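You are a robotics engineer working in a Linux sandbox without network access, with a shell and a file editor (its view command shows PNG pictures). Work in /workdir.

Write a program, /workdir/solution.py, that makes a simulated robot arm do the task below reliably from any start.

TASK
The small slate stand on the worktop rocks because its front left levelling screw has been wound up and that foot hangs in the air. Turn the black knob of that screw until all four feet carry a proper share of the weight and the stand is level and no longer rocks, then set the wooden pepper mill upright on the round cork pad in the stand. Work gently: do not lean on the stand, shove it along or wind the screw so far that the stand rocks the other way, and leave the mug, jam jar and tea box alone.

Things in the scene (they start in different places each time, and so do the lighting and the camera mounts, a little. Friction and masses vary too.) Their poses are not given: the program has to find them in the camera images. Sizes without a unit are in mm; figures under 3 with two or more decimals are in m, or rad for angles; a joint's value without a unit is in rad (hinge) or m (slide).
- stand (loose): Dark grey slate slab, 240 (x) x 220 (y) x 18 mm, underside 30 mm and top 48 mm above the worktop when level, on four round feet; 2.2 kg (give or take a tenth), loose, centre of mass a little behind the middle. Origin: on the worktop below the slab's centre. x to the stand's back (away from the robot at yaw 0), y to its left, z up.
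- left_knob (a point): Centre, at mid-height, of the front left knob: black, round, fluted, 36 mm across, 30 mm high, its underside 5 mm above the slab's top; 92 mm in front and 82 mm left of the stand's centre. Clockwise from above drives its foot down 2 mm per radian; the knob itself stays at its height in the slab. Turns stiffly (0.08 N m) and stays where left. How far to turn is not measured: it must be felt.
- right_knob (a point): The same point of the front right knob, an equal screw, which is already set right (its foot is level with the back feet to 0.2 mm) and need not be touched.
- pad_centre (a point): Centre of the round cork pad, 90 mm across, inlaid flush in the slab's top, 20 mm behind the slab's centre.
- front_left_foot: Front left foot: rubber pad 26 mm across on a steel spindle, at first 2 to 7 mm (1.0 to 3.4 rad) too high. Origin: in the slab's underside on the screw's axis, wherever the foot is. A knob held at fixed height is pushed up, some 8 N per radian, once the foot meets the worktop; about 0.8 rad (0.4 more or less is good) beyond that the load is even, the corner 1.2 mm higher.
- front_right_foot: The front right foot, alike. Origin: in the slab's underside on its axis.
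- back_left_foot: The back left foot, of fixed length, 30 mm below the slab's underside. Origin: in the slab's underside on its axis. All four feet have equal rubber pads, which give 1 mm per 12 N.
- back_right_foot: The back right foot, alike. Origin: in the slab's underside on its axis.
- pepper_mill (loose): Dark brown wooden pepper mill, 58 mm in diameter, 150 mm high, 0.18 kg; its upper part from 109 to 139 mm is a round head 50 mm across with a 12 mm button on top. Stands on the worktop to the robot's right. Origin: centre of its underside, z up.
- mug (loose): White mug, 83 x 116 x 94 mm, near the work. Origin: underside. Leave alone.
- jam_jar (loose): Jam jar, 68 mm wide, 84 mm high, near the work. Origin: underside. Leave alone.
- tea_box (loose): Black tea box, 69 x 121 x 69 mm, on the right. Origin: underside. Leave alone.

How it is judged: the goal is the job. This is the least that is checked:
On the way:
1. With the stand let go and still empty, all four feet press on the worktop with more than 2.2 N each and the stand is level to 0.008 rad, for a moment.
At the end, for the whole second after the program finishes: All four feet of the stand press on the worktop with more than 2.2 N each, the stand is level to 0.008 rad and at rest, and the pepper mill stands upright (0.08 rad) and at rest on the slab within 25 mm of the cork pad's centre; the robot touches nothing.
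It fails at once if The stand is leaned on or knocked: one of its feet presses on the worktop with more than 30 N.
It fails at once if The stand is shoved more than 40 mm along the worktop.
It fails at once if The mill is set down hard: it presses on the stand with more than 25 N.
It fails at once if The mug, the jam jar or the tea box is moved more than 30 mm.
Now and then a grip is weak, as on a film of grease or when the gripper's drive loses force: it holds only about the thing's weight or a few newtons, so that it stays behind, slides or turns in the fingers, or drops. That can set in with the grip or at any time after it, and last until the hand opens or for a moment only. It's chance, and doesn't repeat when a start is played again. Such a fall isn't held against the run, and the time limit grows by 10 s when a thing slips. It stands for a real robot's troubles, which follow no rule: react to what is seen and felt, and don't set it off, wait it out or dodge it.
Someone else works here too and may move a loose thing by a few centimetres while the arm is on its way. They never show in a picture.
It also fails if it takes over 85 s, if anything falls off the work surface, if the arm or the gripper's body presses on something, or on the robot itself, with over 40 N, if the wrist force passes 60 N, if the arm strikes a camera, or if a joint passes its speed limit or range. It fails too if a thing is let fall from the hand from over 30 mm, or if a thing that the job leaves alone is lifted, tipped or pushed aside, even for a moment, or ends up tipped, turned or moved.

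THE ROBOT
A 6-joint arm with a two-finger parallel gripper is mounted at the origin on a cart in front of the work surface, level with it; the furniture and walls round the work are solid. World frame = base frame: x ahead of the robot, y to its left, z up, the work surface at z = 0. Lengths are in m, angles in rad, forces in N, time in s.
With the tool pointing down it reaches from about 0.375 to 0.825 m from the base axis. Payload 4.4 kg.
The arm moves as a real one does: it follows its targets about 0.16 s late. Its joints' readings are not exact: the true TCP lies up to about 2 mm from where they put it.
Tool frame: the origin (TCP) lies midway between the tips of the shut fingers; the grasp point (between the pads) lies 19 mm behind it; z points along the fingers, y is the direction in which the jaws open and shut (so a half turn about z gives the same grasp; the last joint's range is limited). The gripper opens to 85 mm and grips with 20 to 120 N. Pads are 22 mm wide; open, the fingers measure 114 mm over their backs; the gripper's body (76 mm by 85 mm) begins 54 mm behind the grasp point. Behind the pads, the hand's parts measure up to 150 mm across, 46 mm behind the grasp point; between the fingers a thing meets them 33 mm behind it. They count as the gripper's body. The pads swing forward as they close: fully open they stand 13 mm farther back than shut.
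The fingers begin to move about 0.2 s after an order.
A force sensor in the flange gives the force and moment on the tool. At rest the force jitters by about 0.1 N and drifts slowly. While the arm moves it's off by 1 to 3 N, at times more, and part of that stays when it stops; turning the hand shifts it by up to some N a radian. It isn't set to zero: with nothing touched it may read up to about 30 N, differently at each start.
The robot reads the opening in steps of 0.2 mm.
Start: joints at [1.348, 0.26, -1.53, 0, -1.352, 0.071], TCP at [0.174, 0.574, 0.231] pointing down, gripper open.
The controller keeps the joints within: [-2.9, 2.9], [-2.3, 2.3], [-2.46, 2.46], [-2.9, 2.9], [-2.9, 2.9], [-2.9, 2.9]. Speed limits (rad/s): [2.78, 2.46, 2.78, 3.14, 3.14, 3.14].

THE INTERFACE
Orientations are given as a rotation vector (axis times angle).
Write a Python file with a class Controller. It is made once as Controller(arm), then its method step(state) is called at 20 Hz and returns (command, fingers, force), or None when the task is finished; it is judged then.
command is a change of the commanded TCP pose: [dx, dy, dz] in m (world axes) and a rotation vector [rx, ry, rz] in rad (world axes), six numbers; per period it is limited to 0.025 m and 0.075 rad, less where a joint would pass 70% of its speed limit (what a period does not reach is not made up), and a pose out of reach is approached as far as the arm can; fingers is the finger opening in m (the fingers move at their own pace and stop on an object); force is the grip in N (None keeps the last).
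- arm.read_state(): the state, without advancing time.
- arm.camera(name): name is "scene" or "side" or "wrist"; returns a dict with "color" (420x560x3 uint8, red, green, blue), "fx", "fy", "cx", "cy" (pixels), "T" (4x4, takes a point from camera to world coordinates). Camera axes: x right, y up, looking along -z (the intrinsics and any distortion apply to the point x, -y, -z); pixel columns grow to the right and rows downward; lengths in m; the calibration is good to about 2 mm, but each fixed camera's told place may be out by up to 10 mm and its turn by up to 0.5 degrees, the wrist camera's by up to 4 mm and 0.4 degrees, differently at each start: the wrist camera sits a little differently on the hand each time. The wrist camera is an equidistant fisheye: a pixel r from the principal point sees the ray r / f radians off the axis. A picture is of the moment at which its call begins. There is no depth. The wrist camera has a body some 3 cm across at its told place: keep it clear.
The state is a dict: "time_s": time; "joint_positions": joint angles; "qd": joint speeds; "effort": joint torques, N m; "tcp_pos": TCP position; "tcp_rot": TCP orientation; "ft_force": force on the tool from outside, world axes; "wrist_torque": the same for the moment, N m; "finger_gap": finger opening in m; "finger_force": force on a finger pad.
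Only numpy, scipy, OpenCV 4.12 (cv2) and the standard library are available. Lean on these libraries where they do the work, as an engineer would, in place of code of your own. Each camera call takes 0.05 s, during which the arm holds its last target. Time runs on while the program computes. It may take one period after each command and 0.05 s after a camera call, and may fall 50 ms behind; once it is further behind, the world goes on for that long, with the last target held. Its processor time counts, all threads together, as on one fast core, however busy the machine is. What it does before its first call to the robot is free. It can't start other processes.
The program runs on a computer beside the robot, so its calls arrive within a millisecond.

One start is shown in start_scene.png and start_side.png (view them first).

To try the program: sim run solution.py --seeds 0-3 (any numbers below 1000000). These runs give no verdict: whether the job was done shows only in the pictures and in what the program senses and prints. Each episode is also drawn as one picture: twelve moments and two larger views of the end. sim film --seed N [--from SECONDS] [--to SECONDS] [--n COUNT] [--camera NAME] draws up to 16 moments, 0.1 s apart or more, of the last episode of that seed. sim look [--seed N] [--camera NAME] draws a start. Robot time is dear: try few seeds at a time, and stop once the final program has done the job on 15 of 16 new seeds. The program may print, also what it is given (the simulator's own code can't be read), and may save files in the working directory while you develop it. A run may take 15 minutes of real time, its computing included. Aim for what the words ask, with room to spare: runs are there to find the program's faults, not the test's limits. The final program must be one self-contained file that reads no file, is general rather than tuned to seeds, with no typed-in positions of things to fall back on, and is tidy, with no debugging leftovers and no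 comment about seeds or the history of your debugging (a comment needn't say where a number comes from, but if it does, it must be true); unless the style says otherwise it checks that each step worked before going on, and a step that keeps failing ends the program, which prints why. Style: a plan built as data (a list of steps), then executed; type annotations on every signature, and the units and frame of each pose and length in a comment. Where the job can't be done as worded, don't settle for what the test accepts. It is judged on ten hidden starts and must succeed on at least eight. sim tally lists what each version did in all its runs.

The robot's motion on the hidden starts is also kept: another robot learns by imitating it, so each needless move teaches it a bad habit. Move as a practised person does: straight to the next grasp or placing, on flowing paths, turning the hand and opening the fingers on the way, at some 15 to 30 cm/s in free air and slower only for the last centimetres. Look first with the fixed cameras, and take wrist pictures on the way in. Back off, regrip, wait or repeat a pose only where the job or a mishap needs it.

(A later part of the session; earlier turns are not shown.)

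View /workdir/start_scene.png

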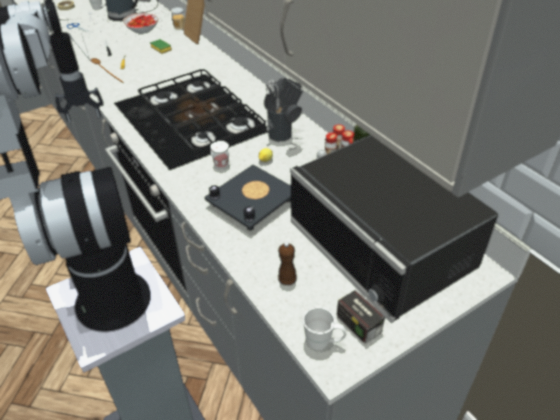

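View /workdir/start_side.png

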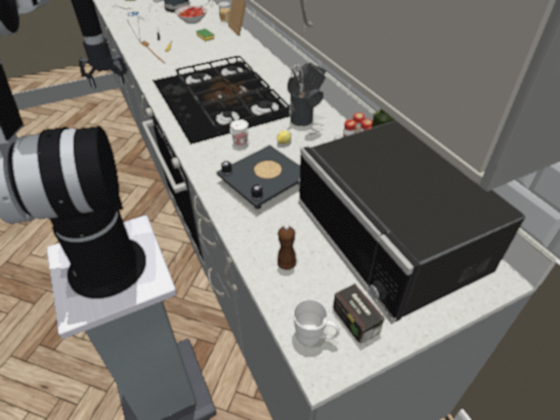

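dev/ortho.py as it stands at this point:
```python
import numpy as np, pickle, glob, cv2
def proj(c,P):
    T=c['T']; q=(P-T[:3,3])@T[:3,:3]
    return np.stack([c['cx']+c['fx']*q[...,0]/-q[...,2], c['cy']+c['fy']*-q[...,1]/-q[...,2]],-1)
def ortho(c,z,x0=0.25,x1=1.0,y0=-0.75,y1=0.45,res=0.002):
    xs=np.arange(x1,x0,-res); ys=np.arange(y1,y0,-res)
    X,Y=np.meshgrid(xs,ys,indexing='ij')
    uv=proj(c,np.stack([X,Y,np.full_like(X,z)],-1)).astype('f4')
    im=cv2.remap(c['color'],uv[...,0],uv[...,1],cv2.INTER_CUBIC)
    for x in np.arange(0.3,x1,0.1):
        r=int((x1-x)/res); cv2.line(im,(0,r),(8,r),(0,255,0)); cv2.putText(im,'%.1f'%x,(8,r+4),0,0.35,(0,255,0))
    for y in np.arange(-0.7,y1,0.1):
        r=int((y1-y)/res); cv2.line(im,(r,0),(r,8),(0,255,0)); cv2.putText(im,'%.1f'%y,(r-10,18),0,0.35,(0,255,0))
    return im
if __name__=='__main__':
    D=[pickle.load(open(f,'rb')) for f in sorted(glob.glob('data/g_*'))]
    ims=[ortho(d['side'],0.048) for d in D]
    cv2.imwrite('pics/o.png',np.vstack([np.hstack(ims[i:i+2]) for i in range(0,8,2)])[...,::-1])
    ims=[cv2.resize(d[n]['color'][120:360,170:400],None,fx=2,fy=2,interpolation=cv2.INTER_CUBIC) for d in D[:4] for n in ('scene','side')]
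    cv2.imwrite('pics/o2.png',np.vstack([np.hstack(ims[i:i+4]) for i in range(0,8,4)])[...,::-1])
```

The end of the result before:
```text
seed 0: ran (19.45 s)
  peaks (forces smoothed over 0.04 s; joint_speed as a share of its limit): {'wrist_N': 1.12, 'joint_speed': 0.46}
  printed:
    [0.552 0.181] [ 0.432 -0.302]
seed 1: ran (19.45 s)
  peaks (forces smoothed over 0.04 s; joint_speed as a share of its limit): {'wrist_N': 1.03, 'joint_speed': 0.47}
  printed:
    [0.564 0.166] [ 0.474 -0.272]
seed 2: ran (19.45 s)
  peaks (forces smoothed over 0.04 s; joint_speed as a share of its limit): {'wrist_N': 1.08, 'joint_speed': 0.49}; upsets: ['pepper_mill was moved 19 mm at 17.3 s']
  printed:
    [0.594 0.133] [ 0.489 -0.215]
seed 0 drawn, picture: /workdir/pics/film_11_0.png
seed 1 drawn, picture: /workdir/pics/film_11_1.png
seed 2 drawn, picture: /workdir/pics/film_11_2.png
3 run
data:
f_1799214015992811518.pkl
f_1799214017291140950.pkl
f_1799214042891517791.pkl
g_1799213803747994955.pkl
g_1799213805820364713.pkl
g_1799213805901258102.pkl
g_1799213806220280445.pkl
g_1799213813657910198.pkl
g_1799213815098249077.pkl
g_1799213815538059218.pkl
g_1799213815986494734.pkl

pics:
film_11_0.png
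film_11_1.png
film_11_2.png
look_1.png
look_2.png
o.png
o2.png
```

```bash
cd /workdir; cat > dev/show.py <<'E'
import numpy as np, pickle, glob, cv2, sys
f=sorted(glob.glob('data/f_*'))[int(sys.argv[1])]
d=pickle.load(open(f,'rb')); P=d['pics']; print(len(P))
idx=[3,5,7,9,11,13,15,22,26,28,30,len(P)-1]
ims=[P[i]['wrist']['color'].copy() for i in idx]
for im,i in zip(ims,idx): cv2.putText(im,f"{i} {P[i]['state']['tcp_pos'].round(3)}",(5,15),0,.5,(0,255,0))
cv2.imwrite('pics/o.png',np.vstack([np.hstack(ims[i:i+3]) for i in range(0,12,3)])[...,::-1])
np.set_printoptions(precision=3,suppress=True,linewidth=200)
for s in d['log'][::6]: print('%.2f'%s['time_s'],s['tcp_pos'],s['joint_positions'][[0,3,5]],s['ft_force'],s['wrist_torque'],s['finger_gap'])
E
python3 dev/show.py 0
```

View /workdir/pics/o.png

View /workdir/pics/film_11_2.png

```text
33
0.00 [0.174 0.574 0.231] [1.348 0.    0.071] [  6.087  11.627 -19.471] [ 0.299 -0.365 -0.124] 0.08544
0.45 [0.176 0.572 0.231] [1.343 0.    0.038] [  5.288  12.522 -18.997] [ 0.355 -0.311 -0.114] 0.0732
0.80 [0.202 0.543 0.226] [ 1.289  0.    -0.15 ] [  3.092  12.843 -19.865] [ 0.379 -0.296 -0.122] 0.060000000000000005
1.15 [0.244 0.494 0.217] [ 1.189  0.    -0.479] [  1.631  12.371 -19.499] [ 0.399 -0.215 -0.109] 0.060000000000000005
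1.50 [0.297 0.433 0.205] [ 1.051  0.    -0.894] [ -1.618  12.352 -19.474] [ 0.428 -0.114 -0.106] 0.060000000000000005
1.85 [0.351 0.37  0.193] [ 0.896  0.    -1.334] [ -3.53    9.06  -19.996] [ 0.382 -0.031 -0.102] 0.060000000000000005
2.20 [0.399 0.316 0.185] [ 0.754  0.    -1.724] [ -7.291   6.776 -19.507] [ 0.365  0.063 -0.082] 0.060000000000000005
2.55 [0.429 0.276 0.177] [ 0.656  0.    -1.99 ] [ -6.721   4.922 -19.639] [ 0.303  0.087 -0.084] 0.060000000000000005
2.90 [0.439 0.264 0.17 ] [ 0.624  0.    -2.075] [ -6.796   4.082 -19.242] [ 0.297  0.117 -0.074] 0.060000000000000005
3.25 [0.442 0.265 0.154] [ 0.623  0.    -2.077] [ -6.639   4.088 -18.6  ] [ 0.283  0.117 -0.071] 0.060000000000000005
3.60 [0.44  0.263 0.123] [ 0.623  0.    -2.077] [ -7.361   4.175 -19.907] [ 0.286  0.111 -0.076] 0.060000000000000005
3.95 [0.439 0.263 0.105] [ 0.623  0.    -2.077] [ -7.102   4.484 -19.49 ] [ 0.286  0.122 -0.09 ] 0.060000000000000005
4.25 [0.44  0.263 0.105] [ 0.623  0.    -2.077] [ -6.977   4.645 -19.124] [ 0.296  0.117 -0.088] 0.060000000000000005
4.55 [0.44  0.263 0.105] [ 0.623  0.    -2.077] [ -6.961   4.649 -19.063] [ 0.302  0.128 -0.083] 0.060000000000000005
4.85 [0.44  0.263 0.105] [ 0.623  0.    -2.077] [ -6.972   4.326 -19.322] [ 0.305  0.112 -0.088] 0.060000000000000005
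5.30 [0.44  0.263 0.105] [ 0.623  0.    -2.069] [ -6.603   4.581 -19.563] [ 0.302  0.085 -0.085] 0.060000000000000005
5.60 [0.44  0.263 0.105] [ 0.623  0.    -2.004] [ -6.983   4.967 -19.116] [ 0.319  0.106 -0.074] 0.060000000000000005
5.90 [0.44  0.263 0.105] [ 0.623  0.    -1.883] [ -6.118   5.487 -18.776] [ 0.319  0.072 -0.082] 0.060000000000000005
6.25 [0.44  0.263 0.105] [ 0.623  0.    -1.707] [ -5.33    7.826 -19.176] [ 0.369 -0.005 -0.092] 0.060000000000000005
6.55 [0.44  0.263 0.105] [ 0.623  0.    -1.497] [ -3.866   9.052 -19.361] [ 0.388 -0.065 -0.104] 0.060000000000000005
6.85 [0.44  0.263 0.105] [ 0.623  0.    -1.245] [  0.047  10.967 -18.712] [ 0.394 -0.16  -0.114] 0.060000000000000005
7.20 [0.44  0.263 0.105] [ 0.623  0.    -0.936] [  2.671  12.274 -19.317] [ 0.376 -0.288 -0.111] 0.060000000000000005
7.50 [0.44  0.263 0.105] [ 0.623  0.    -0.655] [  5.949  11.953 -18.829] [ 0.311 -0.375 -0.131] 0.060000000000000005
7.80 [0.44  0.263 0.105] [ 0.623  0.    -0.332] [  9.574  10.873 -19.115] [ 0.209 -0.449 -0.126] 0.060000000000000005
8.10 [0.44  0.263 0.105] [0.623 0.    0.001] [ 12.58    8.456 -18.872] [ 0.106 -0.486 -0.129] 0.060000000000000005
8.45 [0.44  0.263 0.105] [0.623 0.    0.341] [ 13.903   5.011 -18.75 ] [ 0.002 -0.506 -0.137] 0.060000000000000005
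8.75 [0.44  0.263 0.105] [0.623 0.    0.672] [ 15.889   1.492 -19.235] [-0.128 -0.47  -0.134] 0.060000000000000005
9.05 [0.44  0.263 0.105] [0.623 0.    0.995] [ 14.203  -3.016 -19.178] [-0.228 -0.394 -0.124] 0.060000000000000005
9.40 [0.44  0.263 0.105] [0.623 0.    1.311] [ 12.788  -6.014 -18.733] [-0.307 -0.288 -0.106] 0.060000000000000005
9.70 [0.44  0.263 0.105] [0.623 0.    1.585] [ 11.557  -8.069 -19.266] [-0.338 -0.224 -0.108] 0.060000000000000005
10.00 [0.44  0.263 0.105] [0.623 0.    1.838] [  8.866  -9.276 -19.588] [-0.351 -0.12  -0.114] 0.060000000000000005
10.35 [0.44  0.263 0.105] [0.623 0.    2.071] [  6.372 -11.114 -19.299] [-0.335 -0.042 -0.092] 0.060000000000000005
10.65 [0.44  0.263 0.105] [0.623 0.    2.226] [  5.135 -11.223 -18.659] [-0.313  0.013 -0.096] 0.060000000000000005
10.95 [0.44  0.263 0.105] [0.623 0.    2.347] [  3.72  -11.024 -19.399] [-0.291  0.067 -0.09 ] 0.060000000000000005
11.25 [0.44  0.263 0.105] [0.623 0.    2.411] [  2.403 -10.928 -19.285] [-0.278  0.067 -0.076] 0.060000000000000005
11.60 [0.44  0.263 0.105] [0.623 0.    2.422] [  2.117 -10.783 -19.332] [-0.273  0.094 -0.078] 0.060000000000000005
11.90 [0.44  0.263 0.105] [0.623 0.    2.423] [  2.378 -10.799 -19.442] [-0.277  0.074 -0.084] 0.060000000000000005
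12.20 [0.44  0.263 0.106] [0.623 0.    2.423] [  2.536 -10.816 -19.373] [-0.278  0.09  -0.083] 0.060000000000000005
12.50 [0.441 0.264 0.107] [0.623 0.    2.413] [  2.902 -10.474 -19.664] [-0.287  0.065 -0.072] 0.060000000000000005
12.85 [0.436 0.26  0.141] [0.623 0.    2.247] [  3.787 -10.815 -20.048] [-0.296  0.031 -0.085] 0.060000000000000005
13.20 [0.438 0.262 0.206] [0.623 0.    1.991] [  7.137 -10.379 -19.492] [-0.346 -0.058 -0.091] 0.060000000000000005
13.55 [0.439 0.262 0.246] [0.623 0.    1.835] [  8.914  -9.334 -19.701] [-0.345 -0.121 -0.086] 0.060000000000000005
13.90 [0.443 0.245 0.253] [0.589 0.    1.766] [  8.797  -9.152 -19.108] [-0.313 -0.128 -0.11 ] 0.060000000000000005
14.25 [0.44  0.186 0.253] [0.489 0.    1.597] [ 10.424  -8.733 -19.626] [-0.324 -0.157 -0.099] 0.060000000000000005
14.60 [0.439 0.103 0.253] [0.324 0.    1.33 ] [ 10.97   -7.728 -19.331] [-0.345 -0.193 -0.111] 0.060000000000000005
14.95 [0.438 0.005 0.253] [0.108 0.    0.994] [ 11.338  -7.741 -19.623] [-0.336 -0.231 -0.111] 0.060000000000000005
15.30 [ 0.43  -0.096  0.251] [-0.122  0.     0.64 ] [ 12.262  -6.523 -19.965] [-0.34  -0.273 -0.107] 0.060000000000000005
15.65 [ 0.427 -0.186  0.251] [-0.319  0.     0.33 ] [ 14.436  -6.628 -19.87 ] [-0.316 -0.335 -0.124] 0.060000000000000005
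16.00 [ 0.426 -0.257  0.251] [-0.456  0.     0.104] [ 14.193  -4.548 -18.78 ] [-0.296 -0.371 -0.121] 0.060000000000000005
16.35 [ 0.427 -0.296  0.251] [-0.523  0.    -0.013] [ 14.076  -4.413 -19.416] [-0.298 -0.348 -0.128] 0.060000000000000005
16.65 [ 0.434 -0.302  0.249] [-0.528  0.    -0.028] [ 13.951  -3.373 -19.138] [-0.237 -0.349 -0.106] 0.060000000000000005
17.00 [ 0.433 -0.302  0.217] [-0.528  0.    -0.028] [ 14.377  -4.074 -18.874] [-0.262 -0.375 -0.121] 0.060000000000000005
17.35 [ 0.433 -0.302  0.184] [-0.528  0.    -0.028] [ 14.584  -3.998 -19.339] [-0.261 -0.383 -0.131] 0.060000000000000005
17.70 [ 0.432 -0.302  0.17 ] [-0.529  0.    -0.028] [ 14.06   -3.602 -19.495] [-0.263 -0.367 -0.124] 0.060000000000000005
18.00 [ 0.432 -0.302  0.17 ] [-0.529  0.    -0.028] [ 14.25  -3.24 -19.2 ] [-0.24  -0.363 -0.119] 0.060000000000000005
```

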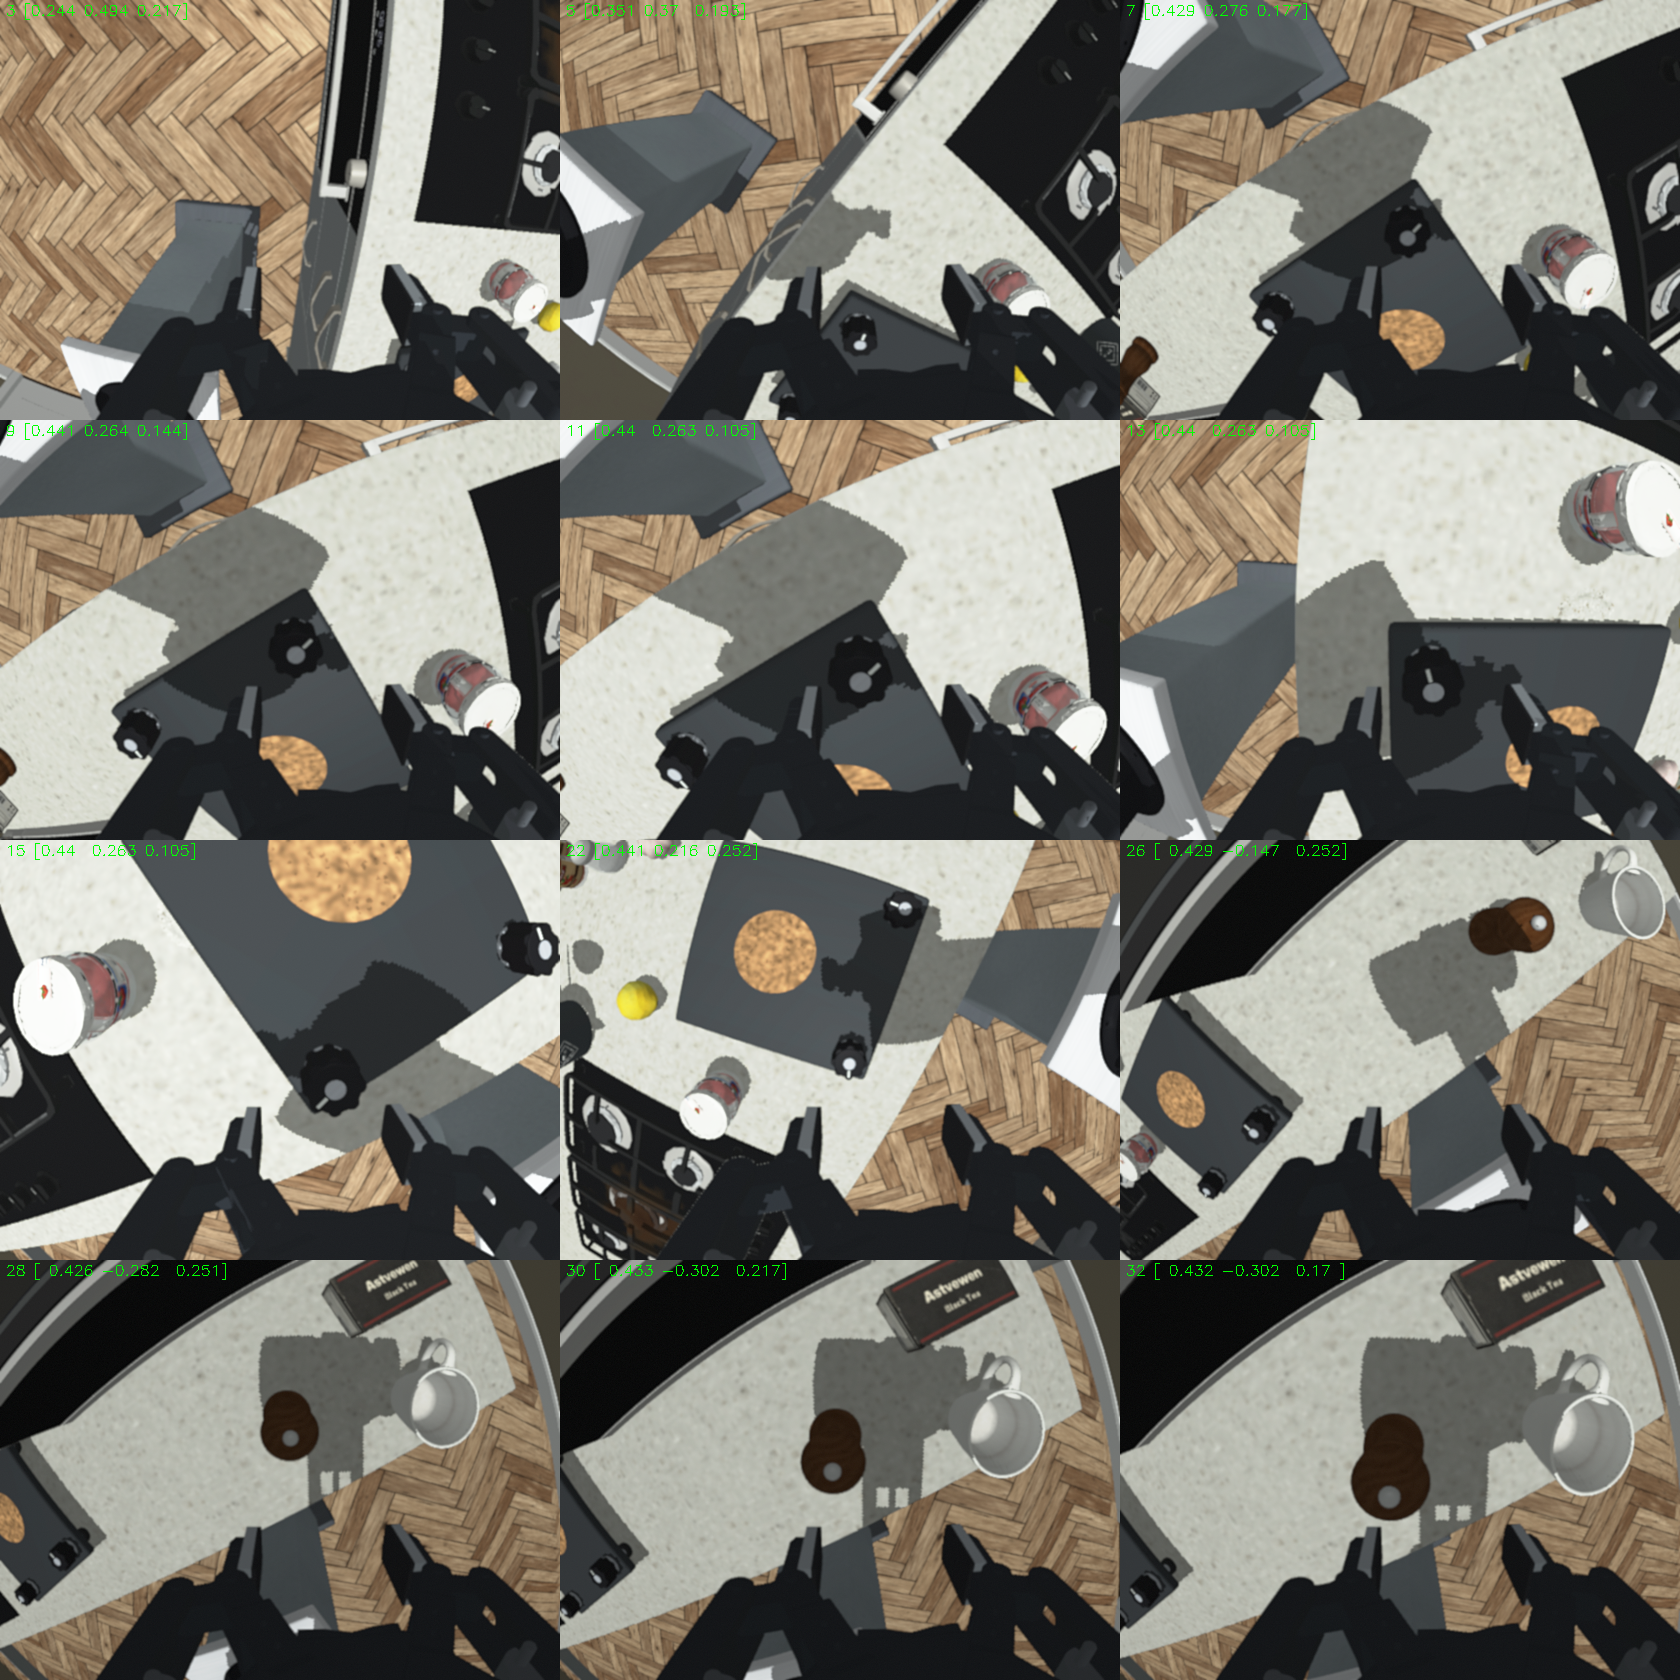

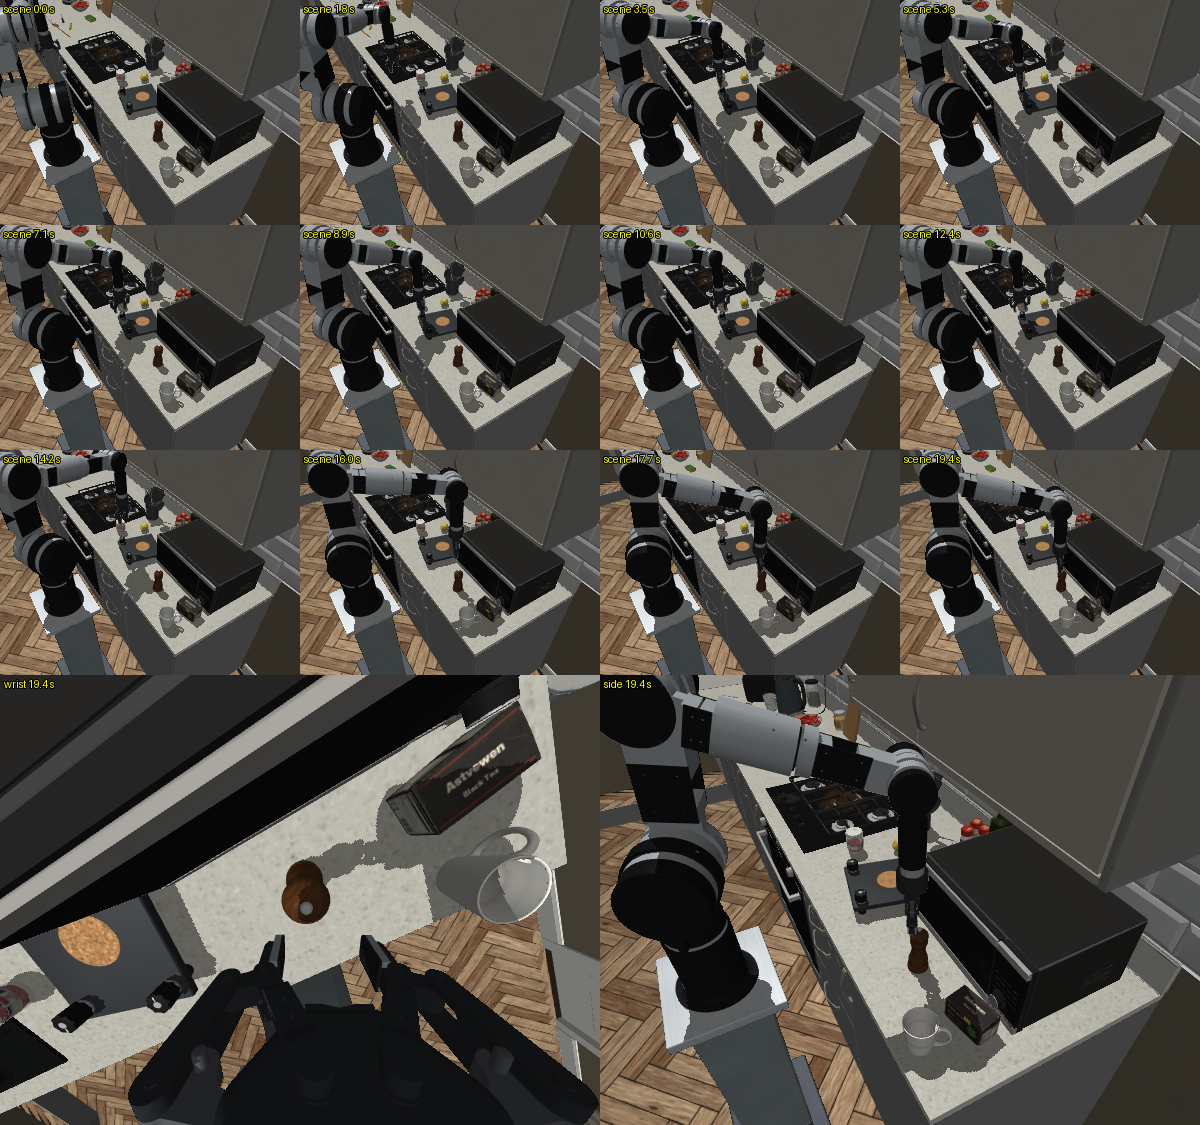

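```bash
cd /workdir; cat > dev/z.py <<'E'
import numpy as np, pickle, glob, cv2, sys
from scipy.spatial.transform import Rotation as R
np.set_printoptions(precision=3,suppress=True,linewidth=200)
F=[pickle.load(open(f,'rb')) for f in sorted(glob.glob('data/f_*'))]
G=[pickle.load(open(f,'rb')) for f in sorted(glob.glob('data/g_*'))]
def z(im,r0,r1,c0,c1,k=3): return cv2.resize((255*(im[r0:r1,c0:c1]/255.)**.6).astype('u1'),None,fx=k,fy=k,interpolation=cv2.INTER_CUBIC)
rows=[np.hstack([z(G[i]['wrist']['color'],255,345,175,475) for i in (j,j+1)]) for j in (0,2,4)]
rows+=[np.hstack([z(d['pics'][i]['wrist']['color'],215,335,175,475) for i in (5,11)]) for d in F]
cv2.imwrite('pics/o.png',np.vstack(rows)[...,::-1])
for d in F:
    print()
    for s in d['log'][::12]:
        r=R.from_rotvec(s['tcp_rot']).inv()
        print('%.2f'%s['time_s'],s['tcp_pos'],s['joint_positions'][5].round(2),r.apply(s['ft_force']),r.apply(s['wrist_torque']))
s=F[0]['pics'][0]['state'];T=np.eye(4);T[:3,:3]=R.from_rotvec(s['tcp_rot']).as_matrix();T[:3,3]=s['tcp_pos']
np.set_printoptions(precision=5)
for p in F[0]['pics'][0:9:4]:
    s=p['state'];T[:3,:3]=R.from_rotvec(s['tcp_rot']).as_matrix();T[:3,3]=s['tcp_pos']
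    print(np.linalg.inv(T)@p['wrist']['T'])
E
python3 dev/z.py
```

View /workdir/pics/o.png

```text

0.00 [0.174 0.574 0.231] 0.07 [12.912  2.459 19.458] [-0.263  0.392  0.124]
0.80 [0.202 0.543 0.226] -0.15 [13.155  1.387 19.853] [-0.244  0.415  0.122]
1.50 [0.297 0.433 0.205] -0.89 [12.071  3.    19.486] [-0.263  0.356  0.106]
2.20 [0.399 0.316 0.185] -1.72 [ 9.934  0.729 19.503] [-0.249  0.274  0.084]
2.90 [0.439 0.264 0.17 ] -2.07 [ 7.89   0.773 19.242] [-0.218  0.233  0.074]
3.60 [0.44  0.263 0.123] -2.08 [ 8.422  0.656 19.913] [-0.211  0.223  0.075]
4.25 [0.44  0.263 0.105] -2.08 [ 8.286  1.227 19.126] [-0.218  0.232  0.088]
4.85 [0.44  0.263 0.105] -2.08 [ 8.145  0.941 19.325] [-0.228  0.232  0.088]
5.60 [0.44  0.263 0.105] -2.0 [ 8.518  0.889 19.119] [-0.225  0.249  0.074]
6.25 [0.44  0.263 0.105] -1.71 [ 9.344  1.528 19.176] [-0.258  0.265  0.092]
6.85 [0.44  0.263 0.105] -1.24 [10.478  3.26  18.709] [-0.268  0.331  0.114]
7.50 [0.44  0.263 0.105] -0.65 [13.171  2.247 18.822] [-0.269  0.406  0.131]
8.10 [0.44  0.263 0.105] 0.0 [15.163  0.45  18.863] [-0.197  0.457  0.129]
8.75 [0.44  0.263 0.105] 0.67 [15.807 -2.277 19.225] [-0.105  0.476  0.134]
9.40 [0.44  0.263 0.105] 1.31 [13.702 -3.486 18.728] [-0.054  0.417  0.106]
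10.00 [0.44  0.263 0.105] 1.84 [11.78  -5.096 19.586] [-0.009  0.371  0.114]
10.65 [0.44  0.263 0.105] 2.23 [11.043 -5.51  18.66 ] [-0.002  0.313  0.096]
11.25 [0.44  0.263 0.105] 2.41 [10.141 -4.719 19.287] [-0.005  0.286  0.076]
11.90 [0.44  0.263 0.105] 2.42 [ 9.967 -4.779 19.445] [-0.009  0.286  0.084]
12.50 [0.441 0.264 0.107] 2.41 [ 9.624 -5.084 19.655] [-0.001  0.294  0.072]
13.20 [0.438 0.262 0.206] 1.99 [11.593 -4.928 19.492] [-0.012  0.351  0.091]
13.90 [0.443 0.245 0.253] 1.77 [11.853 -4.499 19.119] [-0.002  0.339  0.108]
14.60 [0.439 0.103 0.253] 1.33 [12.376 -5.016 19.376] [-0.022  0.396  0.108]
15.30 [ 0.43  -0.096  0.251] 0.64 [13.352 -3.736 19.981] [-0.058  0.432  0.106]
16.00 [ 0.426 -0.257  0.251] 0.1 [14.568 -3.698 18.679] [-0.053  0.471  0.122]
16.65 [ 0.434 -0.302  0.249] -0.03 [13.742 -3.728 19.223] [-0.041  0.42   0.106]
17.35 [ 0.433 -0.302  0.184] -0.03 [14.708 -3.474 19.346] [-0.046  0.461  0.131]
18.00 [ 0.432 -0.302  0.17 ] -0.03 [14.066 -3.993 19.194] [-0.037  0.434  0.119]

0.00 [0.174 0.574 0.231] 0.07 [-10.157   4.863   5.033] [ 0.007 -0.126  0.122]
0.80 [0.203 0.542 0.226] -0.15 [-9.594  3.278  4.877] [ 0.025 -0.11   0.105]
1.50 [0.303 0.426 0.206] -0.91 [-7.383  1.545  5.32 ] [ 0.018 -0.102  0.067]
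2.20 [0.409 0.303 0.186] -1.76 [-5.201  1.783  5.807] [ 0.011 -0.11   0.03 ]
2.90 [0.451 0.249 0.171] -2.11 [-3.385  0.521  4.912] [ 0.02  -0.115  0.03 ]
3.60 [0.452 0.248 0.123] -2.11 [-4.295  0.602  5.465] [ 0.012 -0.104  0.027]
4.25 [0.452 0.248 0.105] -2.11 [-3.9    0.606  4.946] [ 0.02  -0.095  0.03 ]
4.85 [0.452 0.248 0.105] -2.11 [-3.96   0.855  4.976] [ 0.024 -0.096  0.025]
5.60 [0.452 0.248 0.105] -2.04 [-3.797  0.681  4.927] [ 0.014 -0.096  0.027]
6.25 [0.452 0.248 0.105] -1.74 [-5.608  1.119  4.279] [ 0.013 -0.109  0.033]
6.85 [0.452 0.248 0.105] -1.28 [-7.891  2.127  5.155] [ 0.014 -0.119  0.074]
7.50 [0.452 0.248 0.105] -0.69 [-10.128   4.927   3.971] [-0.001 -0.124  0.135]
8.10 [0.452 0.248 0.105] -0.04 [-9.994  8.246  4.307] [-0.017 -0.117  0.19 ]
8.75 [0.452 0.248 0.105] 0.63 [-6.78  11.099  4.596] [-0.034 -0.115  0.216]
9.40 [0.452 0.248 0.105] 1.27 [-4.005 11.72   5.34 ] [-0.048 -0.084  0.202]
10.00 [0.452 0.248 0.105] 1.8 [-1.072  9.976  4.842] [-0.028 -0.084  0.165]
10.65 [0.452 0.248 0.105] 2.19 [0.459 8.761 4.791] [-0.028 -0.072  0.147]
11.25 [0.452 0.248 0.105] 2.37 [1.019 7.817 4.678] [-0.012 -0.069  0.126]
11.90 [0.452 0.248 0.105] 2.39 [0.9   7.694 4.722] [-0.018 -0.069  0.115]
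12.50 [0.453 0.249 0.107] 2.38 [0.793 8.23  4.739] [-0.025 -0.07   0.121]
13.20 [0.45  0.247 0.206] 1.95 [-0.509 10.001  4.669] [-0.022 -0.076  0.156]
13.90 [0.456 0.231 0.253] 1.73 [-1.649 10.093  4.859] [ 0.001 -0.109  0.187]
14.60 [0.46  0.101 0.253] 1.31 [-2.19  10.445  5.702] [-0.044 -0.09   0.18 ]
15.30 [ 0.462 -0.083  0.252] 0.68 [-3.89  11.512  5.759] [-0.055 -0.084  0.204]
16.00 [ 0.468 -0.232  0.252] 0.18 [-3.306 12.284  4.582] [-0.052 -0.071  0.203]
16.65 [ 0.474 -0.271  0.249] 0.06 [-5.189 11.729  4.449] [-0.033 -0.113  0.199]
17.35 [ 0.475 -0.272  0.184] 0.06 [-4.19  11.892  5.538] [-0.035 -0.09   0.21 ]
18.00 [ 0.474 -0.272  0.17 ] 0.06 [-4.866 11.255  4.485] [-0.034 -0.093  0.21 ]

0.00 [0.174 0.574 0.231] 0.07 [-4.136  0.781 16.728] [0.262 0.058 0.061]
0.80 [0.206 0.538 0.226] -0.16 [-3.253 -0.799 15.399] [0.285 0.069 0.043]
1.50 [0.317 0.411 0.206] -0.95 [-2.552 -0.858 17.559] [0.246 0.056 0.034]
2.20 [0.432 0.273 0.184] -1.83 [ 0.984 -0.847 17.201] [0.24  0.018 0.002]
2.90 [0.481 0.216 0.17 ] -2.2 [ 1.581 -1.285 16.958] [ 0.25   0.    -0.013]
3.60 [0.482 0.215 0.123] -2.2 [ 0.717 -1.441 15.872] [ 0.225  0.006 -0.012]
4.25 [0.482 0.215 0.105] -2.2 [ 0.667 -1.516 16.426] [ 0.237  0.024 -0.013]
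4.85 [0.482 0.215 0.105] -2.2 [ 0.394 -1.329 16.289] [ 0.237  0.02  -0.007]
5.60 [0.482 0.215 0.105] -2.13 [ 0.752 -1.123 16.376] [0.239 0.016 0.001]
6.25 [0.482 0.215 0.105] -1.83 [-1.307 -1.87  16.474] [ 0.247  0.022 -0.003]
6.85 [0.482 0.215 0.105] -1.37 [-2.806 -0.542 16.002] [0.233 0.042 0.036]
7.50 [0.482 0.215 0.105] -0.78 [-4.319  1.079 16.485] [0.245 0.052 0.061]
8.10 [0.482 0.215 0.105] -0.12 [-4.455  4.25  15.203] [0.287 0.062 0.063]
8.75 [0.482 0.215 0.105] 0.55 [-2.612  6.095 17.133] [0.306 0.043 0.039]
9.40 [0.482 0.215 0.105] 1.19 [-0.868  6.805 16.082] [0.302 0.033 0.001]
10.00 [0.482 0.215 0.105] 1.72 [ 1.073  6.982 15.708] [ 0.303  0.012 -0.021]
10.65 [0.482 0.215 0.105] 2.1 [ 2.412  5.018 16.635] [ 0.285  0.006 -0.032]
11.25 [0.482 0.215 0.105] 2.29 [ 3.108  5.352 16.433] [ 0.289  0.004 -0.046]
11.90 [0.482 0.215 0.105] 2.3 [ 3.514  4.957 16.156] [ 0.303 -0.009 -0.06 ]
12.50 [0.483 0.216 0.107] 2.29 [ 4.038  4.469 17.321] [ 0.295  0.    -0.064]
13.20 [0.48  0.214 0.206] 1.87 [ 2.326  5.914 17.689] [ 0.305  0.016 -0.034]
13.90 [0.486 0.201 0.253] 1.65 [ 0.715  5.915 16.242] [ 0.339  0.012 -0.035]
14.60 [0.486 0.093 0.253] 1.28 [-0.079  6.929 16.371] [ 0.299  0.031 -0.007]
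15.30 [ 0.484 -0.059  0.252] 0.73 [-1.136  7.101 16.25 ] [0.27  0.042 0.007]
16.00 [ 0.486 -0.182  0.252] 0.28 [-1.194  7.616 16.693] [0.286 0.045 0.029]
16.65 [ 0.489 -0.214  0.249] 0.17 [-1.884  6.909 16.142] [0.293 0.017 0.012]
17.35 [ 0.49  -0.215  0.184] 0.17 [-1.984  6.025 16.328] [0.316 0.045 0.021]
18.00 [ 0.489 -0.215  0.17 ] 0.17 [-1.537  6.879 16.329] [0.305 0.043 0.017]
[[-0.00032  0.9507   0.31011  0.08047]
 [ 1.       0.00054 -0.00063 -0.01691]
 [-0.00077  0.31011 -0.9507  -0.14262]
 [ 0.       0.       0.       1.     ]]
[[-0.00031  0.95071  0.31008  0.08047]
 [ 1.       0.00054 -0.00065 -0.01691]
 [-0.00079  0.31008 -0.95071 -0.14265]
 [ 0.       0.       0.       1.     ]]
[[-0.00031  0.95071  0.31009  0.08047]
 [ 1.       0.00053 -0.00062 -0.01691]
 [-0.00076  0.31009 -0.95071 -0.14263]
 [ 0.       0.       0.       1.     ]]
```

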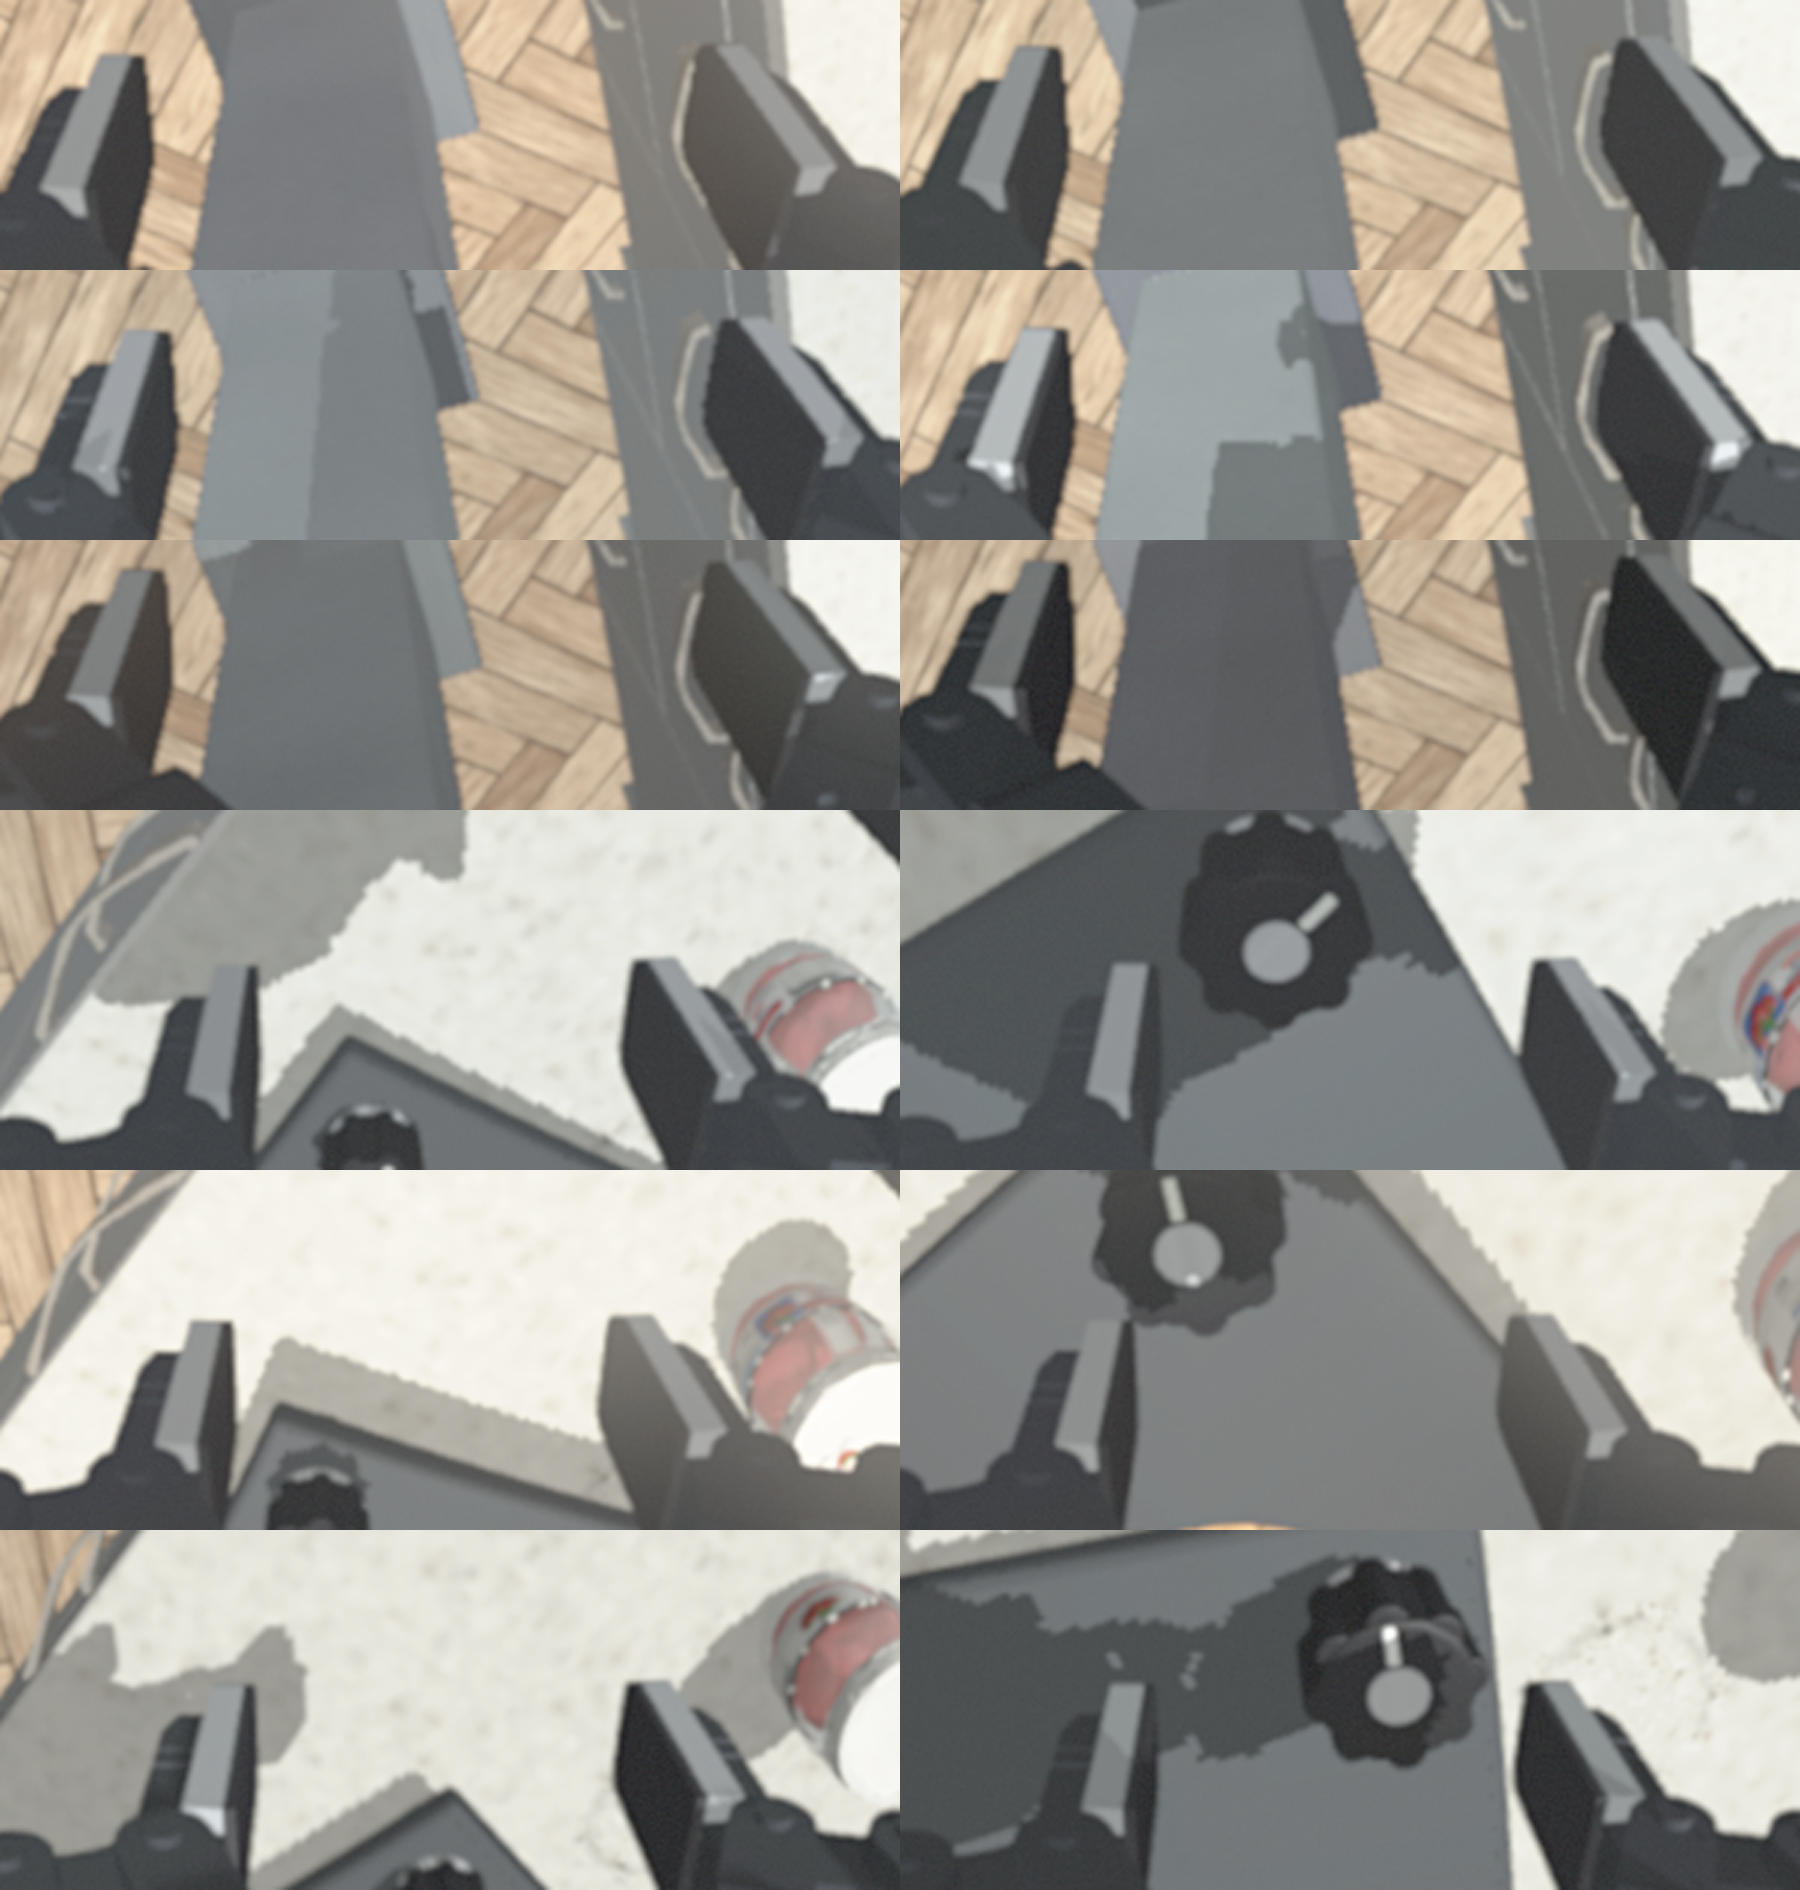

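```bash
cd /workdir; cat > dev/ba.py <<'E'
import numpy as np, pickle, glob, cv2, sys
from scipy.spatial.transform import Rotation as R
from scipy.optimize import least_squares
np.set_printoptions(precision=4,suppress=True,linewidth=200)
def proj(c,T,P):
    q=(P-T[:3,3])@T[:3,:3]; r=np.hypot(q[...,0],q[...,1])+1e-12; th=np.arctan2(r,-q[...,2])
    return np.stack([c['cx']+c['fx']*th*q[...,0]/r, c['cy']-c['fy']*th*q[...,1]/r],-1)
def tool(s):
    T=np.eye(4);T[:3,:3]=R.from_rotvec(s['tcp_rot']).as_matrix();T[:3,3]=s['tcp_pos'];return T
def ortho(c,T,ctr,z,half,res):
    a=np.arange(-half,half+1e-9,res); X,Y=np.meshgrid(ctr[0]+a,ctr[1]+a,indexing='ij')
    uv=proj(c,T,np.stack([X,Y,np.full_like(X,z)],-1)).astype('f4')
    return cv2.remap(c['color'],uv[...,0],uv[...,1],cv2.INTER_LINEAR),X,Y
def hub(c,ctr,z=.084,rad=.0058):
    im,X,Y=ortho(c,c['T'],ctr,z,.06,.0005); g=np.log(im.astype('f4').mean(2)+10)
    a=np.arange(-32,33)*.0005; r=np.hypot(*np.meshgrid(a,a)); 
    k=(r<rad)/np.sum(r<rad)-((r>rad)&(r<.015))/np.sum((r>rad)&(r<.015))
    s=cv2.filter2D(g,-1,k.astype('f4')); i=np.unravel_index(s.argmax(),s.shape); p=np.array([X[i],Y[i],z])
    for it in range(2):
        an=np.arange(48)*np.pi/24; rr=np.arange(.003,.009,.0001); P=p+np.stack([np.outer(np.cos(an),rr),np.outer(np.sin(an),rr),np.zeros((48,len(rr)))],-1)
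        uv=proj(c,c['T'],P).astype('f4'); v=cv2.remap(c['color'].astype('f4').mean(2),uv[...,0],uv[...,1],cv2.INTER_CUBIC)
        e=(-np.gradient(cv2.GaussianBlur(v,(9,1),2),axis=1)).argmax(1); E=P[np.arange(48),e,:2]
        f=least_squares(lambda x:np.hypot(*(E-x[:2]).T)-x[2],[*p[:2],rad],loss='cauchy',f_scale=.0002,x_scale=.001); p[:2]=f.x[:2]
    return p,s.max(),f.x[2]
if __name__=='__main__':
  out=[]
  for f in sorted(glob.glob('data/f_*')):
    d=pickle.load(open(f,'rb')); P=d['pics']; ctr=P[11]['state']['tcp_pos'][:2]; obs=[]
    for i in range(6,23):
        c=P[i]['wrist']; p,sc,rad=hub(c,ctr); 
        print(i,p,round(float(sc),2),round(rad*1000,2),P[i]['state']['tcp_pos'])
        obs.append((c,tool(P[i]['state']),proj(c,c['T'],p),p))
    med=np.median([o[3] for o in obs],0); obs=[o for o in obs if np.linalg.norm(o[3]-med)<.012]
    def cam(c,Tt,x):
        T=c['T'].copy(); T[:3,3]+=Tt[:3,:3]@x[:3]; T[:3,:3]=T[:3,:3]@R.from_rotvec(x[3:6]).as_matrix(); return T
    def res(x): return np.r_[np.concatenate([proj(c,cam(c,Tt,x),x[6:])-uv for c,Tt,uv,_ in obs])/.3,x[:3]/.003,x[3:6]/.004,(x[8]-.083)/.002]
    r=least_squares(res,np.r_[np.zeros(6),med],loss='soft_l1',x_scale=.001); print('cam',r.x[:3]*1000,np.degrees(r.x[3:6]),'hub',r.x[6:],'res',(r.fun[:-7]*.3).round(1)); out.append(r.x)
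  np.save('data/ba.npy',out)
E
python3 dev/ba.py
```

```text
6 [0.4401 0.2535 0.084 ] 1.36 6.26 [0.3985 0.3156 0.1851]
7 [0.4402 0.2537 0.084 ] 1.16 6.4 [0.4294 0.2764 0.1767]
8 [0.4404 0.2537 0.084 ] 1.16 6.39 [0.4407 0.2648 0.1684]
9 [0.4404 0.2538 0.084 ] 1.18 6.37 [0.441  0.2642 0.1438]
10 [0.4404 0.2538 0.084 ] 1.19 6.27 [0.4404 0.2635 0.1162]
11 [0.4404 0.2538 0.084 ] 1.2 6.31 [0.44   0.2633 0.1052]
12 [0.4406 0.2534 0.084 ] 1.21 6.34 [0.44   0.2633 0.1052]
13 [0.4406 0.2521 0.084 ] 1.2 6.32 [0.44   0.2633 0.1052]
14 [0.4391 0.2511 0.084 ] 1.2 6.31 [0.44   0.2633 0.1052]
15 [0.4375 0.2519 0.084 ] 1.19 6.34 [0.44   0.2633 0.1052]
16 [0.4373 0.2533 0.084 ] 1.19 6.28 [0.44   0.2633 0.1052]
17 [0.4376 0.2539 0.084 ] 1.19 6.25 [0.44   0.2633 0.1052]
18 [0.4376 0.254  0.084 ] 1.18 6.31 [0.4376 0.2615 0.1105]
19 [0.4375 0.2541 0.084 ] 1.05 6.35 [0.4359 0.2603 0.1601]
20 [0.4375 0.2543 0.084 ] 1.18 6.5 [0.4375 0.2615 0.2215]
21 [0.4375 0.2545 0.084 ] 1.36 6.38 [0.4409 0.2575 0.2495]
22 [0.4376 0.2544 0.084 ] 1.16 6.3 [0.441  0.2156 0.2521]
cam [ 0.7842 -2.5726 -0.3688] [ 0.2264 -0.2887 -0.0218] hub [0.4389 0.2528 0.0829] res [-0.1  0.7 -0.1  0.7 -0.2  0.3 -0.1  0.3  0.  -0.   0.1 -0.2  0.1 -0.3 -0.  -0.3 -0.1 -0.1 -0.2  0.   0.   0.1  0.   0.2  0.1  0.  -0.1 -0.1  0.1 -0.2  0.2 -0.4  0.4 -0.3]
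6 [0.4355 0.231  0.084 ] 0.96 4.0 [0.4088 0.3031 0.1862]
7 [0.4345 0.2292 0.084 ] 1.13 6.27 [0.4386 0.2603 0.174 ]
8 [0.4348 0.2291 0.084 ] 1.08 6.27 [0.4529 0.2499 0.1687]
9 [0.4348 0.229  0.084 ] 0.87 6.36 [0.4534 0.2494 0.1442]
10 [0.4347 0.2289 0.084 ] 0.98 6.21 [0.4525 0.2486 0.1163]
11 [0.4346 0.229  0.084 ] 0.99 6.22 [0.452  0.2483 0.1052]
12 [0.4341 0.2292 0.084 ] 1.27 6.26 [0.452  0.2483 0.1052]
13 [0.4333 0.2305 0.084 ] 1.28 6.23 [0.452  0.2483 0.1052]
14 [0.4339 0.2327 0.084 ] 1.22 6.16 [0.452  0.2483 0.1052]
15 [0.4364 0.2331 0.084 ] 0.76 6.12 [0.452  0.2483 0.1052]
16 [0.4377 0.2316 0.084 ] 1.1 6.15 [0.452  0.2483 0.1052]
17 [0.4378 0.2307 0.084 ] 1.09 6.17 [0.452  0.2483 0.1052]
18 [0.4377 0.2308 0.084 ] 1.09 6.19 [0.4495 0.2466 0.1105]
19 [0.4378 0.2317 0.084 ] 1.01 6.23 [0.4478 0.2455 0.1601]
20 [0.4376 0.2328 0.084 ] 0.92 6.23 [0.4494 0.2465 0.2215]
21 [0.4374 0.2334 0.084 ] 0.89 6.13 [0.4527 0.2426 0.249 ]
22 [0.4374 0.233  0.084 ] 0.94 6.23 [0.4559 0.2046 0.2525]
cam [ 0.2103  2.0458 -0.5838] [ 0.2214 -0.054  -0.1774] hub [0.4353 0.231  0.0829] res [-2.4  0.4 -0.2  0.5 -0.3  0.4 -0.2  0.1  0.1 -0.   0.2 -0.   0.2 -0.1  0.  -0.4 -0.1 -0.3 -0.2  0.1 -0.1  0.1  0.2  0.1  0.   0.1  0.  -0.1  0.2 -0.3  0.3 -0.5  0.3 -0. ]
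6 [0.4975 0.225  0.084 ] 1.35 6.42 [0.4317 0.2735 0.1842]
7 [0.4982 0.2252 0.084 ] 1.35 6.37 [0.4667 0.2284 0.1732]
8 [0.4982 0.2255 0.084 ] 1.32 6.3 [0.4827 0.2167 0.1684]
9 [0.4978 0.2253 0.084 ] 1.39 6.28 [0.4837 0.2164 0.1444]
10 [0.4979 0.2251 0.084 ] 1.1 6.22 [0.4825 0.2156 0.1163]
11 [0.4978 0.225  0.084 ] 1.13 6.2 [0.482  0.2153 0.1052]
12 [0.4979 0.2246 0.084 ] 1.05 6.23 [0.482  0.2153 0.1052]
13 [0.4976 0.2234 0.084 ] 1.44 6.19 [0.482  0.2153 0.1052]
14 [0.496  0.2231 0.084 ] 1.42 6.21 [0.482  0.2153 0.1052]
15 [0.495  0.2241 0.084 ] 1.04 6.24 [0.482  0.2153 0.1052]
16 [0.4952 0.2254 0.084 ] 0.93 6.18 [0.482  0.2153 0.1052]
17 [0.5428 0.2245 0.084 ] 1.2 6.05 [0.482  0.2153 0.1052]
18 [0.5416 0.229  0.084 ] 1.2 5.8 [0.4795 0.2139 0.1105]
19 [0.495  0.2266 0.084 ] 0.94 6.11 [0.4776 0.2129 0.1601]
20 [0.4945 0.2267 0.084 ] 0.96 6.27 [0.4793 0.2138 0.2215]
21 [0.4942 0.2262 0.084 ] 0.97 6.33 [0.482  0.2104 0.2487]
22 [0.4944 0.2253 0.084 ] 0.92 6.27 [0.4849 0.1793 0.2528]
cam [ 2.6075 -1.3545 -1.7195] [0.0563 0.0506 0.2516] hub [0.4966 0.2249 0.0821] res [ 0.3  0.  -0.1  0.1 -0.3  0.5 -0.   0.7 -0.   0.1  0.1 -0.1  0.1 -0.2 -0.2 -0.3 -0.  -0.  -0.1  0.3  0.2  0.1 -0.1 -0.5  0.1 -0.6  0.  -0.3 -0.1  0.2]
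```

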